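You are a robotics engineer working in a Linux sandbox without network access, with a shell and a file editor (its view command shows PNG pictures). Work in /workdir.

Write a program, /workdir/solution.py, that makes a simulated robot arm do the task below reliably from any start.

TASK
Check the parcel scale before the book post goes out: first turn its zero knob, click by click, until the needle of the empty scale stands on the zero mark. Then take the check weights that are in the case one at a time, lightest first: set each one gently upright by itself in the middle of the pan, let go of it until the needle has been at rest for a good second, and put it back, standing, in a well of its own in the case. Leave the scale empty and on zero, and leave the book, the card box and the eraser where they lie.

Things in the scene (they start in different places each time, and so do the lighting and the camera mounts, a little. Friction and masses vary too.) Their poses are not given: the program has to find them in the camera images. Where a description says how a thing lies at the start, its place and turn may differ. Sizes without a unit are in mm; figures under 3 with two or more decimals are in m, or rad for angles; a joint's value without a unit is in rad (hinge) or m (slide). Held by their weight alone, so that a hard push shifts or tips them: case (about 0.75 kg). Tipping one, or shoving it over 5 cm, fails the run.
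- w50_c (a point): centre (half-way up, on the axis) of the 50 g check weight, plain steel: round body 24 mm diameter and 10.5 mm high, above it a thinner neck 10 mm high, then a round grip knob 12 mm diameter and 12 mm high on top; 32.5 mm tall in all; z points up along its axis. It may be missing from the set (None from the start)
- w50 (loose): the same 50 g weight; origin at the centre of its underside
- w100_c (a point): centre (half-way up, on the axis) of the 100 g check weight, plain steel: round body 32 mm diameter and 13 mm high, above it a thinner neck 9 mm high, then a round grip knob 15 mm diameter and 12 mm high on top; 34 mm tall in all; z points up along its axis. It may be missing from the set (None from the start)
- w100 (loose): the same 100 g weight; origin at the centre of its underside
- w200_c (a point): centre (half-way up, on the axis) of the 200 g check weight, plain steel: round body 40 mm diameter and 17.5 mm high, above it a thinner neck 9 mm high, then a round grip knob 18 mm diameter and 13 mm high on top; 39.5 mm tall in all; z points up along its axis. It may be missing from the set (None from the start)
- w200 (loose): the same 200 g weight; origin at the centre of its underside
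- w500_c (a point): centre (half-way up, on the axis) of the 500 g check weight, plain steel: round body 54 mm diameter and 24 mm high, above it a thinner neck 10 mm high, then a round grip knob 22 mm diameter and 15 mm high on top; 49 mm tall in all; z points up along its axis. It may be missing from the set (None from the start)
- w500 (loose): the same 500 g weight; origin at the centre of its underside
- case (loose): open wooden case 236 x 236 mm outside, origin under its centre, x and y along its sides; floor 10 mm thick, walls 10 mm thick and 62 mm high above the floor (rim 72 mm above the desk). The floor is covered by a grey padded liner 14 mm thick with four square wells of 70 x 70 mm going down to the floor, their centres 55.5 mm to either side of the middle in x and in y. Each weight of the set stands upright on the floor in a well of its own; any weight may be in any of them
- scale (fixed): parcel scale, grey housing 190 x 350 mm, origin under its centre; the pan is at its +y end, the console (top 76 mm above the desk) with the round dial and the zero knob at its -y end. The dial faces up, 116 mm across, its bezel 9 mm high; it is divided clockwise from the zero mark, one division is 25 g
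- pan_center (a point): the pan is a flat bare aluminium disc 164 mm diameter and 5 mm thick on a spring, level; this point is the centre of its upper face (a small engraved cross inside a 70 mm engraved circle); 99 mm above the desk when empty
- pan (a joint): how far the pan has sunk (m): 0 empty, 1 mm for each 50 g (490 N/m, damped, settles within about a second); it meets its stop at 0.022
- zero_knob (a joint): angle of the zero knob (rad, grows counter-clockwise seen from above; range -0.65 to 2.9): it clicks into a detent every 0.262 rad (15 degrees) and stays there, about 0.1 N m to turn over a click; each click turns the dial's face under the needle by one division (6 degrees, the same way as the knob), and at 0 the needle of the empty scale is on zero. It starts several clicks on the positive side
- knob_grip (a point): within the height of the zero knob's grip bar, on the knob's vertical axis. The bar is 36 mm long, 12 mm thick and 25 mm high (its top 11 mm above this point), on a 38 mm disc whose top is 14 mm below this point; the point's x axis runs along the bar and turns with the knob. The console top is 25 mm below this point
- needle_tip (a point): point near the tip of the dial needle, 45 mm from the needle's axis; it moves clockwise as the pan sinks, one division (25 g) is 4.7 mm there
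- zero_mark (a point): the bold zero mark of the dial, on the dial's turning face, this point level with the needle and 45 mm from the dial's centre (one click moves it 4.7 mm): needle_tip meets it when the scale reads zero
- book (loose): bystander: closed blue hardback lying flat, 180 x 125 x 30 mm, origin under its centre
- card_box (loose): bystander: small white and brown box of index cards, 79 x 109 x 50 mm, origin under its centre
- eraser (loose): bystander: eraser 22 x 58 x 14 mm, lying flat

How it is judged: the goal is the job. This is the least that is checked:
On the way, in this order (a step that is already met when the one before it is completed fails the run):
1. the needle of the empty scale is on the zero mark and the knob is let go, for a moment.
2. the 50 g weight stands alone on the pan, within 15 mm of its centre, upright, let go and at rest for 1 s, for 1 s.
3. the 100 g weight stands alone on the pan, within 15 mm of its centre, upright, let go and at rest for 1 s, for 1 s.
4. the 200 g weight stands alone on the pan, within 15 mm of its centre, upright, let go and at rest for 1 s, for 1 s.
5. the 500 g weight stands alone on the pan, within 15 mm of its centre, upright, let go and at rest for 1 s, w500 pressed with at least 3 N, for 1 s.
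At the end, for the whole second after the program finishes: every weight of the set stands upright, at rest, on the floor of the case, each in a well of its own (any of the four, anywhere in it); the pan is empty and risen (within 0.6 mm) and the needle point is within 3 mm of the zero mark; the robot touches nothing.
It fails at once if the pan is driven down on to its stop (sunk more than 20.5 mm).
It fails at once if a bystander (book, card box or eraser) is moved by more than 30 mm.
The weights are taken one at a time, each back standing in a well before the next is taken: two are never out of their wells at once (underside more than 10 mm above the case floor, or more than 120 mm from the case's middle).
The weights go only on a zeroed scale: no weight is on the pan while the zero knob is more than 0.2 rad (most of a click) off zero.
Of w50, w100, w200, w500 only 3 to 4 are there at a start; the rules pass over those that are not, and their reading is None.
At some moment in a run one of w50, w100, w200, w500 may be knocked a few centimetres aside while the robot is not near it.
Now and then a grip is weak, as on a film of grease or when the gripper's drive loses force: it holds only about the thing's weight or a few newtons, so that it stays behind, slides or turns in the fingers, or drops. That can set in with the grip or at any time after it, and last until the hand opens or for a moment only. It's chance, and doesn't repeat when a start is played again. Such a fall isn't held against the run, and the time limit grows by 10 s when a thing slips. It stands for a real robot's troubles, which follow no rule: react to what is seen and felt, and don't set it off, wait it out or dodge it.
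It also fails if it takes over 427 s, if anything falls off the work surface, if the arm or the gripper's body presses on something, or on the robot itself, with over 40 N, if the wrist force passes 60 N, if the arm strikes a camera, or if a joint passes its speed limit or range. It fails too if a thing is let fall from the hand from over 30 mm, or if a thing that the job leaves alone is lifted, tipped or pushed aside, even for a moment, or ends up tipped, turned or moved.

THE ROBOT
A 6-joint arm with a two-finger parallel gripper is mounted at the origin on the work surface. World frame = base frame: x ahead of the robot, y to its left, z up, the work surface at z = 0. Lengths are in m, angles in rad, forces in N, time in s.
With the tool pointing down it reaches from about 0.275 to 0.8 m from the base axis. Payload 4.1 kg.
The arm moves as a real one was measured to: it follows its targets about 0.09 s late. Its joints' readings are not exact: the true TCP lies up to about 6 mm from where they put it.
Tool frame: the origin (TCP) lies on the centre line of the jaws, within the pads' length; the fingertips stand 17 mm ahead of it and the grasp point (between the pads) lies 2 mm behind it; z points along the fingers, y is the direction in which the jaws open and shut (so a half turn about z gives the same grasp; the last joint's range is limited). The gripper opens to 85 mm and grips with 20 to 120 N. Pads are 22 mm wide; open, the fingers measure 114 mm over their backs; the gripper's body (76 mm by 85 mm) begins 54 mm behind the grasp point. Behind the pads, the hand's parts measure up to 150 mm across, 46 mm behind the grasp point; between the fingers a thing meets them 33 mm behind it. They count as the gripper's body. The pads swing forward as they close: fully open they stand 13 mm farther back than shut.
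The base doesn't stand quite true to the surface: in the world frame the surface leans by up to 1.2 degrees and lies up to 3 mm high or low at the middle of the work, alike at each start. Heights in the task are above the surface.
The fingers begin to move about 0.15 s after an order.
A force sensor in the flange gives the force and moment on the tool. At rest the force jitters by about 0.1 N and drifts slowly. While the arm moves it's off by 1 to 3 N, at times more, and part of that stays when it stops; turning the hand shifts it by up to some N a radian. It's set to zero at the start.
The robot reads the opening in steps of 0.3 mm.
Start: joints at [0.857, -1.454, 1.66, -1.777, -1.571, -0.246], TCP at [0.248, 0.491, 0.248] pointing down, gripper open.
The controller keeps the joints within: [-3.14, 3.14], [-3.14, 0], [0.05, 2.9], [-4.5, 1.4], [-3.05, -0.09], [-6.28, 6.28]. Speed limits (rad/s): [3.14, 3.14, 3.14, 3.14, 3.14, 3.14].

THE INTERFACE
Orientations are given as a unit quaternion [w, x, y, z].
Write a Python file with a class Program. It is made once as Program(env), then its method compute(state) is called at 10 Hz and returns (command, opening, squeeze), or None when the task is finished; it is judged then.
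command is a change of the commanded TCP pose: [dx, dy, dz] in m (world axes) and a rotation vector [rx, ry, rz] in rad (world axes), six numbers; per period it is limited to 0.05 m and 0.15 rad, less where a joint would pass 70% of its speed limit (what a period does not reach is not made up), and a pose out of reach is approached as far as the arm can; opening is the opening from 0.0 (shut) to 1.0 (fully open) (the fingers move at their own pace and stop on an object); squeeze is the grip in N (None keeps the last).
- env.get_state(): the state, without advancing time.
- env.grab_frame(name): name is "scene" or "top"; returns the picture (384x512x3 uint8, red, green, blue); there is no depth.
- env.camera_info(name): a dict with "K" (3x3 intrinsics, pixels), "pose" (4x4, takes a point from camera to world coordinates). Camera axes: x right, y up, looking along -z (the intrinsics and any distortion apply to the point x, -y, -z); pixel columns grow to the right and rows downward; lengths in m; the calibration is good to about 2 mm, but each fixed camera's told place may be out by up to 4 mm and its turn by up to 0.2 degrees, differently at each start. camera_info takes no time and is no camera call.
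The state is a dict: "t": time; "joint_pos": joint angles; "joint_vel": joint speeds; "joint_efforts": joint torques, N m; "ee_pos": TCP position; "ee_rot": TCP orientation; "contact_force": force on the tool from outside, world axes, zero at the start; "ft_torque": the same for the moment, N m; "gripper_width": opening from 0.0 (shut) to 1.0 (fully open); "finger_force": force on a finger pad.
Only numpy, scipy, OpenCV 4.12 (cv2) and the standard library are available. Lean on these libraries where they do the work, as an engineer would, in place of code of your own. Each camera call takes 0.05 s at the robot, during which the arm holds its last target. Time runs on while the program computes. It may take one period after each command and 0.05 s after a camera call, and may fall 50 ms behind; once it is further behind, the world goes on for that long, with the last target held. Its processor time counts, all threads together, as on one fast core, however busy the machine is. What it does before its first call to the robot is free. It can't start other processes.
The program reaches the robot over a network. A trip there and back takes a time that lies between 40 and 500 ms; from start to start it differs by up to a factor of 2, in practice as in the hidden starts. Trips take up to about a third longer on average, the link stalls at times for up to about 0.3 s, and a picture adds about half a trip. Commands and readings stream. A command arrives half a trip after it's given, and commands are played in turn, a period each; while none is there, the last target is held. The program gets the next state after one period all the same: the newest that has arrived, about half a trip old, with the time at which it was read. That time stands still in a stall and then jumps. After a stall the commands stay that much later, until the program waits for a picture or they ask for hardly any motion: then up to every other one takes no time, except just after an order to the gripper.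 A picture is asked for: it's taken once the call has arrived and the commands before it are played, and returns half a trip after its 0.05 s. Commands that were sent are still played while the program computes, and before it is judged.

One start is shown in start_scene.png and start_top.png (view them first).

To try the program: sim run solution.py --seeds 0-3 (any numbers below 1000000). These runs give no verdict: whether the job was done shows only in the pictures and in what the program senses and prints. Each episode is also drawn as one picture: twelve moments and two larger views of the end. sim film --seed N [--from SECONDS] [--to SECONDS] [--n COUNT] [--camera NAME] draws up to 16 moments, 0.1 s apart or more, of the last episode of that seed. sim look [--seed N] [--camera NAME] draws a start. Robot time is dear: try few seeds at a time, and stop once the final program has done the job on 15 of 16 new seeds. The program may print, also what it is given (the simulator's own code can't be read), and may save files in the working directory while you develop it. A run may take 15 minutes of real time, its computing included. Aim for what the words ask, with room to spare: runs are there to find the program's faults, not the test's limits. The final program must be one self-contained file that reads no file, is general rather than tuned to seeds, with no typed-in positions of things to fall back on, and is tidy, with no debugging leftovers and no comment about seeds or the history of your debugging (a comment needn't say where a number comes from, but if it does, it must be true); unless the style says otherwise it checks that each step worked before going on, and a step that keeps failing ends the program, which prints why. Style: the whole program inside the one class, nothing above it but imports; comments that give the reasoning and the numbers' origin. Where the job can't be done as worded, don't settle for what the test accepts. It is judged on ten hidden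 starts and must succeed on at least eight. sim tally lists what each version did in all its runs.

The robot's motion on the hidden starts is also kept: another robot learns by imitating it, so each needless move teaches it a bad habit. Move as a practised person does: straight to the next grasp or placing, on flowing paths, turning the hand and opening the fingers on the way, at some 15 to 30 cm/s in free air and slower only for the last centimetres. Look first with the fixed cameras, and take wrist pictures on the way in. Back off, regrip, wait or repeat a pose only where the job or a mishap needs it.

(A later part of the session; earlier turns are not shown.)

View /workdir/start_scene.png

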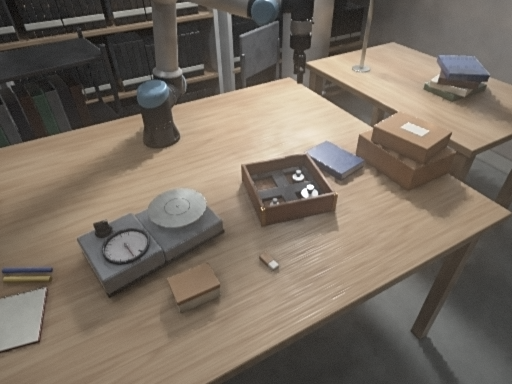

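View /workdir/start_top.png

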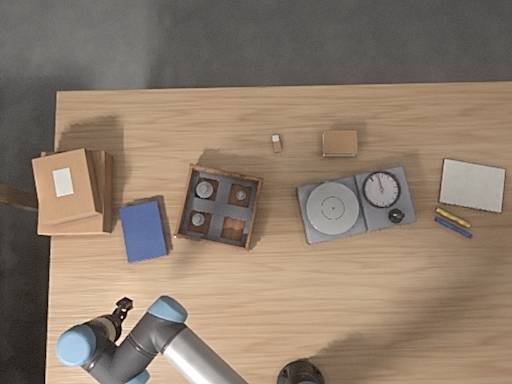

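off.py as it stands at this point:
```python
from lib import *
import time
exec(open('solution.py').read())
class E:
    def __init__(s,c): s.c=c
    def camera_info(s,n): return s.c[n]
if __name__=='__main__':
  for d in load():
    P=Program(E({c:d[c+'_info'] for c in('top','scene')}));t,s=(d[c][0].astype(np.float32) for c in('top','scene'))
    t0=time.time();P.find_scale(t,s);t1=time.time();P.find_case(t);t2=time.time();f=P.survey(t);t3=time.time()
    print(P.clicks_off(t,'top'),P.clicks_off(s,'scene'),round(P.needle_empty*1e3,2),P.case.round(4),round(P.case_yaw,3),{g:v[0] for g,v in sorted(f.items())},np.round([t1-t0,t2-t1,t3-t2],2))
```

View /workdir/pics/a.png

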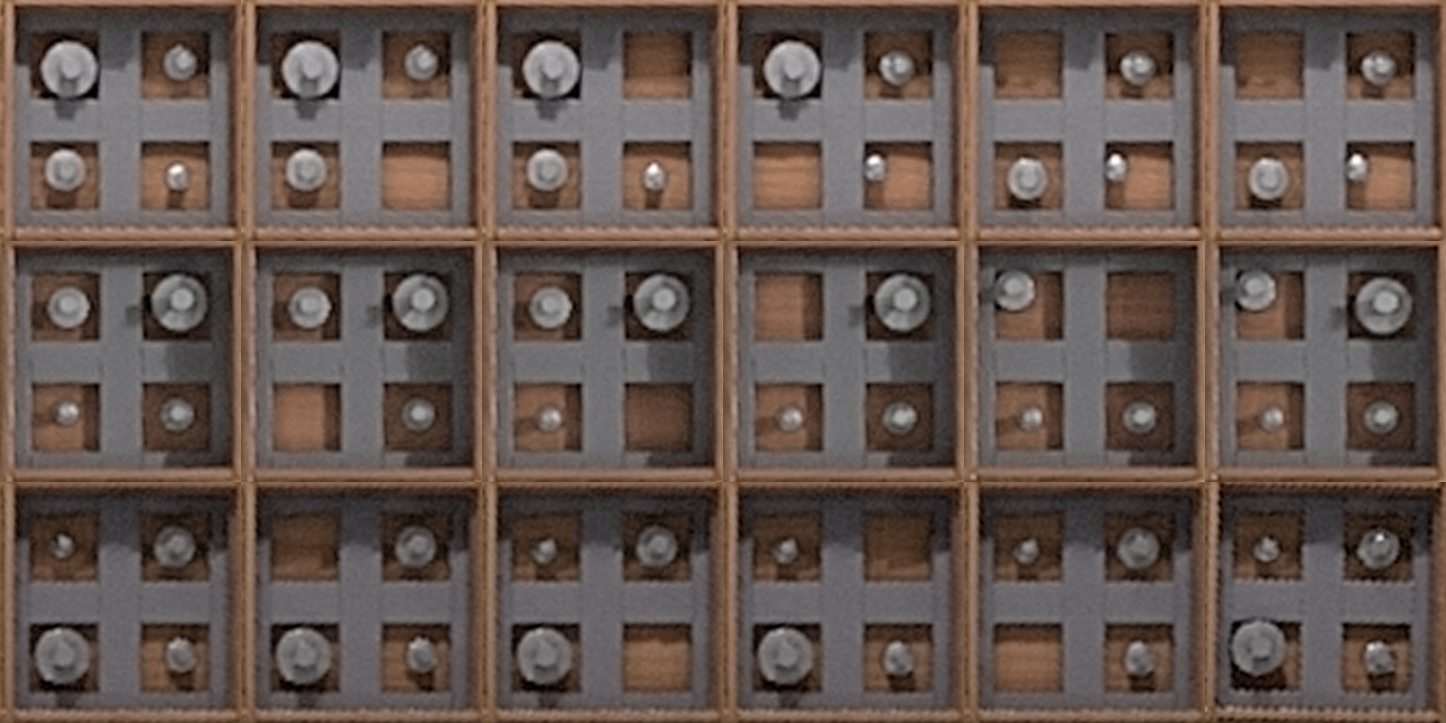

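```bash
cd /workdir; cat > an.py <<'E'
from off import *
import sys,itertools
rows=[]
for n in sys.argv[1:]:
    d=pickle.load(open('data/r_%s.pkl'%n,'rb'));P=Program(E(d['cams']));R=d['rec']
    P.find_scale(R[0][1].astype(np.float32),R[1][1].astype(np.float32));print(n)
    L=d['log']
    for i in range(8,len(L)):
        F=L[i][0]['contact_force']-L[i-8][0]['contact_force']
        if np.linalg.norm(F)>14: print('   F',L[i][0]['t'],F.round(1),L[i][4])
    ims=[];last=0
    for c,im,st,p,h in R[2:]:
        if c=='scene':
            s=P.sink(im.astype(np.float32));print('%.1f z %.1f sink %.2f  touch %.1f w %.1f'%(st['t'],p[2]*1e3,s*1e3,(p[2]+s)*1e3,st['gripper_width']*85))
            if st['finger_force']<1 and st['t']-last>6:
                last=st['t'];u,v=P.project('scene',P.pan,.12).round().astype(int);ims.append(cv2.resize(im[v-28:v+22,u-25:u+25],None,fx=7,fy=7,interpolation=cv2.INTER_CUBIC))
    rows+=(ims+[ims[0]*0]*4)[:4]
save('a',tile(rows,4))
E
python3 an.py 377231 361906 371542
```

View /workdir/pics/a.png

```text
377231
   F 7.0583 [-15.9   2.3   8.8] zero_scale/grip_bar/close
   F 7.15 [-20.8   3.5  12.2] zero_scale/grip_bar/close
   F 7.2583 [-22.5   4.1  12.9] zero_scale/grip_bar/close
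   F 7.3583 [-14.9   2.5   9. ] zero_scale/grip_bar/close
   F 7.85 [17.1 -3.3 -8.7] zero_scale/turn_knob
   F 7.9583 [ 22.   -4.3 -11.7] zero_scale/turn_knob
   F 8.0583 [ 23.8  -4.7 -12.7] zero_scale/turn_knob
   F 8.1583 [15.1 -2.5 -7.4] zero_scale/turn_knob
   F 9.2583 [-12.9   4.7  10.8] zero_scale/turn_knob
   F 10.0583 [12.1 -5.  -6.5] zero_scale/turn_knob
   F 40.9167 [-3.  -1.3 16.2] check_with/put_back/let_go/hold
   F 41.0167 [-3.4 -1.2 17.6] check_with/pick/travel
   F 41.1083 [-3.6 -1.2 18.2] check_with/pick/travel
   F 41.7167 [  4.1   0.9 -16. ] check_with/pick/travel
   F 41.8167 [  4.3   2.  -16.1] check_with/pick/travel
   F 41.9167 [  4.7   1.5 -15.4] check_with/pick/travel
18.3 z 133.5 sink 3.88  touch 137.4 w 10.7
20.1 z 136.4 sink 1.00  touch 137.4 w 34.1
22.4 z 136.4 sink 1.04  touch 137.4 w 34.1
32.5 z 136.9 sink 2.62  touch 139.5 w 13.6
34.2 z 137.5 sink 2.08  touch 139.6 w 37.0
36.5 z 137.5 sink 2.08  touch 139.6 w 37.0
46.5 z 139.4 sink 5.79  touch 145.2 w 16.5
48.1 z 141.2 sink 4.21  touch 145.4 w 39.9
50.5 z 141.2 sink 4.21  touch 145.4 w 39.9
60.2 z 146.9 sink 6.96  touch 153.8 w 20.8
62.0 z 143.8 sink 10.00  touch 153.8 w 44.1
64.4 z 143.8 sink 10.04  touch 153.9 w 44.1
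69.7 z 200.0 sink 10.04  touch 210.0 w 0.0
361906
   F 6.6 [-11.6  -7.    4.4] zero_scale/grip_bar/close
   F 6.7 [-12.7  -6.9   4.6] zero_scale/grip_bar/close
   F 7.5 [12.2  6.8 -4.5] zero_scale/turn_knob
   F 7.9 [13.2  4.2 -4.5] zero_scale/turn_knob
   F 8.0083 [15.8  5.2 -5.3] zero_scale/turn_knob
   F 8.1083 [13.6  3.4 -3.3] zero_scale/turn_knob
   F 10.0083 [-14.2   3.3   7.5] zero_scale/turn_knob
   F 68.8583 [-4.5 -2.4 15.9] check_with/put_back/let_go/hold
   F 68.9583 [-4.8 -1.2 18. ] travel
   F 69.6667 [  4.    2.9 -13.6] travel
18.4 z 133.5 sink 6.67  touch 140.2 w 10.4
20.2 z 139.2 sink 1.08  touch 140.2 w 34.1
22.5 z 139.2 sink 1.08  touch 140.2 w 34.1
32.0 z 139.7 sink 0.46  touch 140.1 w 13.6
33.7 z 138.1 sink 2.12  touch 140.2 w 37.0
36.0 z 138.1 sink 2.12  touch 140.2 w 37.0
46.1 z 142.2 sink 4.58  touch 146.8 w 16.5
47.7 z 142.8 sink 4.29  touch 147.0 w 39.9
50.0 z 142.8 sink 4.29  touch 147.0 w 39.9
60.2 z 149.7 sink 3.67  touch 153.3 w 20.8
62.1 z 143.3 sink 10.46  touch 153.8 w 44.1
64.4 z 143.3 sink 10.46  touch 153.8 w 44.1
72.1 z 180.0 sink 0.04  touch 180.0 w 44.1
371542
   F 7.1833 [-11.    8.7  10.5] zero_scale/grip_bar/close
   F 7.2917 [-11.3   8.4   9.5] zero_scale/turn_knob
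   F 7.8833 [10.2 -9.3 -9. ] zero_scale/turn_knob
   F 7.9833 [ 17.7 -13.7 -16. ] zero_scale/turn_knob
   F 8.0917 [ 19.3 -14.1 -15.4] zero_scale/turn_knob
   F 8.1917 [ 17.8 -12.9 -15.1] zero_scale/turn_knob
   F 8.6833 [-8.9  9.2  8.2] zero_scale/turn_knob
   F 8.7917 [-11.5  10.   10.9] zero_scale/turn_knob
   F 8.8917 [-11.2   8.5   7.9] zero_scale/turn_knob
   F 8.9917 [-10.6   7.7   8.4] zero_scale/turn_knob
   F 39.2583 [-8.5 -0.8 30.4] check_with/put_back/let_go/hold
   F 39.3583 [-11.6  -1.   46.7] check_with/put_back/let_go/hold
   F 39.4667 [-11.8  -1.3  47.1] check_with/pick/travel
   F 40.0667 [  7.4  -0.2 -30. ] check_with/pick/travel
   F 40.1667 [ 11.3  -0.  -45.1] check_with/pick/travel
   F 40.2667 [ 11.6  -0.6 -44.3] check_with/pick/travel
   F 66.4 [-3.1 -1.  14.8] check_with/put_back/let_go/hold
   F 66.4917 [-3.  -0.7 15. ] travel
17.3 z 133.5 sink 4.42  touch 137.9 w 10.4
19.0 z 136.9 sink 1.04  touch 138.0 w 34.1
21.4 z 136.9 sink 1.04  touch 138.0 w 34.1
31.0 z 137.4 sink 0.29  touch 137.7 w 13.6
31.9 z 135.4 sink 2.25  touch 137.7 w 13.6
33.2 z 135.4 sink 2.08  touch 137.5 w 37.0
35.5 z 135.4 sink 2.08  touch 137.5 w 37.0
44.8 z 139.9 sink 2.58  touch 142.5 w 16.9
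46.4 z 138.5 sink 4.08  touch 142.6 w 39.9
48.8 z 138.5 sink 4.08  touch 142.6 w 39.9
58.3 z 147.4 sink 4.58  touch 152.0 w 20.8
60.2 z 142.0 sink 10.04  touch 152.0 w 44.1
62.5 z 142.0 sink 10.04  touch 152.0 w 44.1
69.1 z 180.0 sink 0.00  touch 180.0 w 44.1
```

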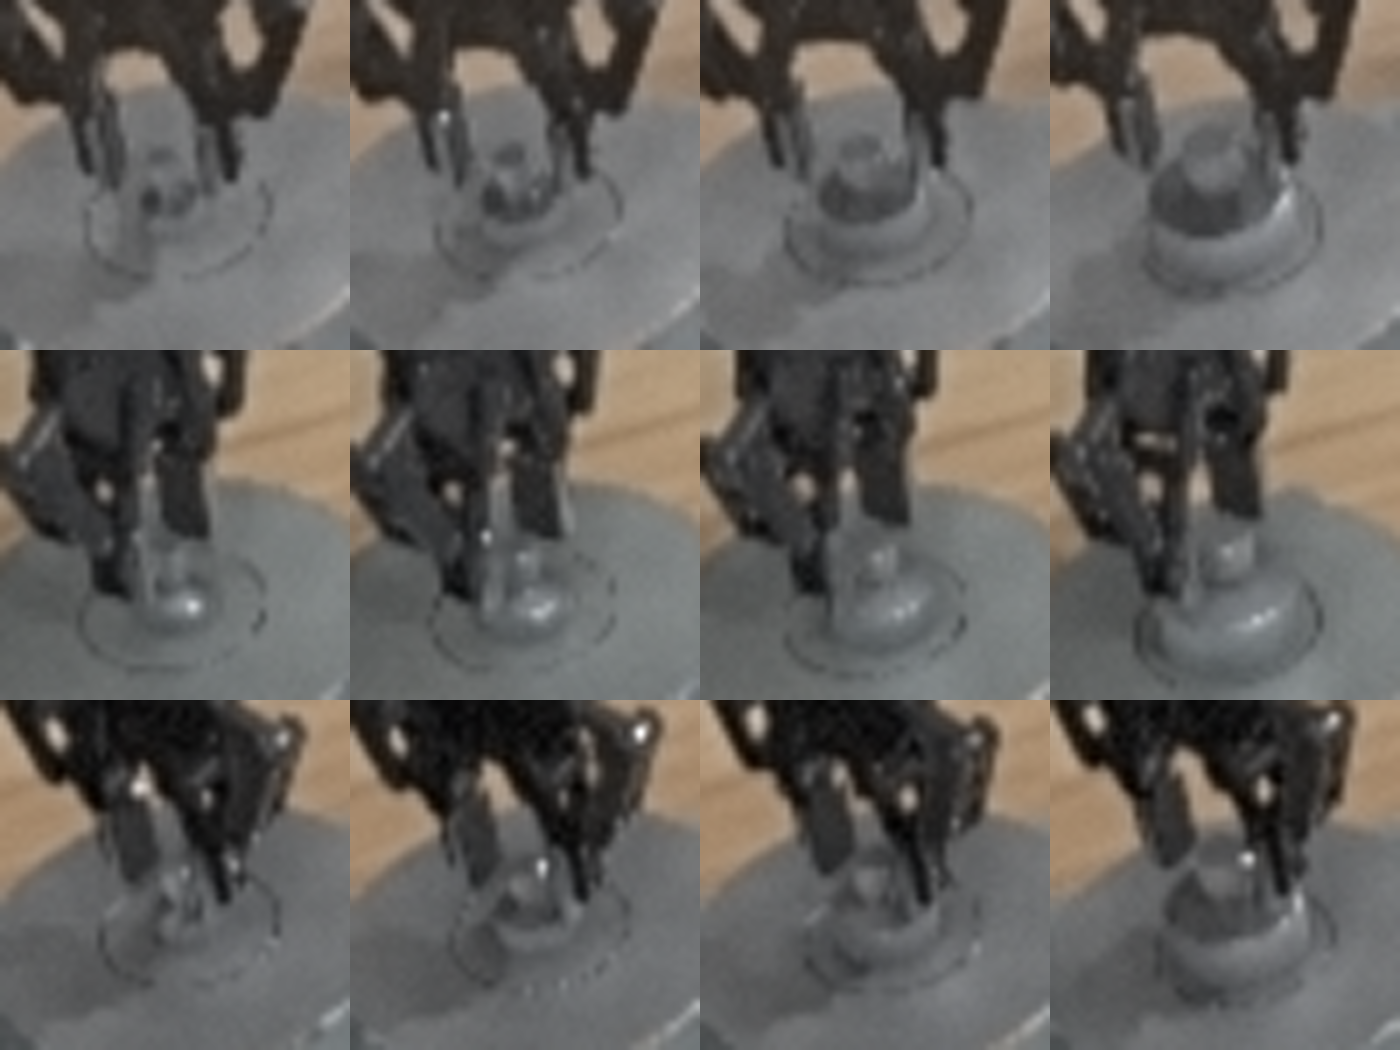

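```bash
cd /workdir; cat solution.py devtail.py > e2.py; cat >> e2.py <<'E'

class Program(Program):
    def check_with(s,g):
        yield from s.pick(g)
        p=s.pos.copy();d=s.WEIGHTS[g][4]
        if g==max(s.home) or g==min(s.home):
            yield from s.glide(p+[0,0,.006],s.head,.4)
            yield from s.hold(5)
            w=s.width()
            def pr(t): print(t,'w %.1f gap %.1f ff %.1f'%(s.width()*1e3,s.gap*1e3,s.state['finger_force']),s.state['contact_force'].round(1),(s.state['ee_pos'][2]-p[2]).round(4))
            yield from s.glide(p-[0,0,.002],s.head,.4)
            for i in range(7):
                yield from s.hold(1);pr('press')
            yield from s.glide(p+[0,0,.003],s.head,.3)
            for dw in(-.002,-.001,-.0005,0,.0004,.0008,.0012):
                s.gap=w+dw;yield from s.hold(7);pr('light')
            yield from s.let_go(s.open_gap(g))
            yield from s.glide(p,s.head,.3)
            yield from s.grip(g)
        hang=s.hang(g);s.SPEED=.2
        fr={50:.1,100:.25,200:.4,500:.55}[g]
        for c in s.travel([*(s.pan+s.bias),s.PAN_Z+hang+.005],s.head,leave=s.RIM+hang,arrive=s.PAN_Z+hang+.005):
            if np.linalg.norm(s.pos[:2]-p[:2])>fr*np.linalg.norm(s.pan-p[:2]): s.gap=d+.006
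            yield c
        yield from s.travel([*s.knob,.2],s.head,creep=0)
        s.picture('top');s.picture('scene');s.dump()
E
sim run e2.py --seeds 3
```

```text
seed 3: stopped at 55.02 s: the program stopped with an error, or used up its computing time (55.02 s, 0.22 s of it while the program computed)
  peaks (forces smoothed over 0.04 s; joint_speed as a share of its limit): {'wrist_N': 5.53, 'joint_speed': 0.26}
  printed:
    Traceback (most recent call last):
      File "/workdir/e2.py", line 520, in compute
        try: r=super().compute(st)
               ~~~~~~~~~~~~~~~^^^^
      File "/workdir/e2.py", line 53, in compute
        return next(self.job, None)
      File "/workdir/e2.py", line 75, in run
        yield from self.check_with(grams)
      File "/workdir/e2.py", line 531, in check_with
        yield from s.pick(g)
      File "/workdir/e2.py", line 210, in pick
        yield from self.grip(grams)
      File "/workdir/e2.py", line 216, in grip
        raise self.Mishap("the fingers did not close on its knob")
    program.Program.Mishap: the fingers did not close on its knob
    data/r_384785.pkl
      clicks 4 bias [-0.7 -2. ] t 9.7417
      t=10.8 {50: (3, [-4.8, 6.3]), 100: (1, [-2.9, 2.5]), 200: (2, [-1.2, 0.8]), 500: (0, [-5.5, 6.3])} head 1
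    press w 10.4 gap 0.0 ff 21.0 [ 0.4 -1.5 -1.1] 0.0055
    press w 10.4 gap 0.0 ff 21.0 [ 0.3 -1.7  0.1] 0.0038
    press w 10.4 gap 0.0 ff 21.0 [ 0.  -2.2 -0.6] 0.001
    press w 10.4 gap 0.0 ff 22.0 [-0.4 -2.5  2.2] -0.001
    press w 10.4 gap 0.0 ff 22.3 [-0.7 -2.4  2. ] -0.0018
    press w 10.4 gap 0.0 ff 22.4 [-0.5 -2.4  2. ] -0.0019
    press w 10.4 gap 0.0 ff 22.4 [-0.3 -2.3  2.1] -0.0019
    light w 10.4 gap 8.4 ff 22.2 [ 0.5 -1.4 -1.3] 0.003
    light w 10.4 gap 9.4 ff 22.2 [ 0.3 -1.3 -1.4] 0.003
    light w 11.0 gap 9.9 ff 10.5 [ 0.2 -1.6 -1.5] 0.003
    light w 10.7 gap 10.4 ff 17.1 [ 0.3 -1.9 -1.2] 0.003
    light w 10.7 gap 10.8 ff 15.2 [ 0.  -1.3 -1.3] 0.003
    light w 11.4 gap 11.2 ff 9.0 [ 0.3 -1.9 -1.1] 0.003
    light w 11.7 gap 11.6 ff 3.5 [ 0.1 -1.8 -1.5] 0.003
seed 3 drawn, picture: /workdir/pics/film_31_3.png
1 run
```

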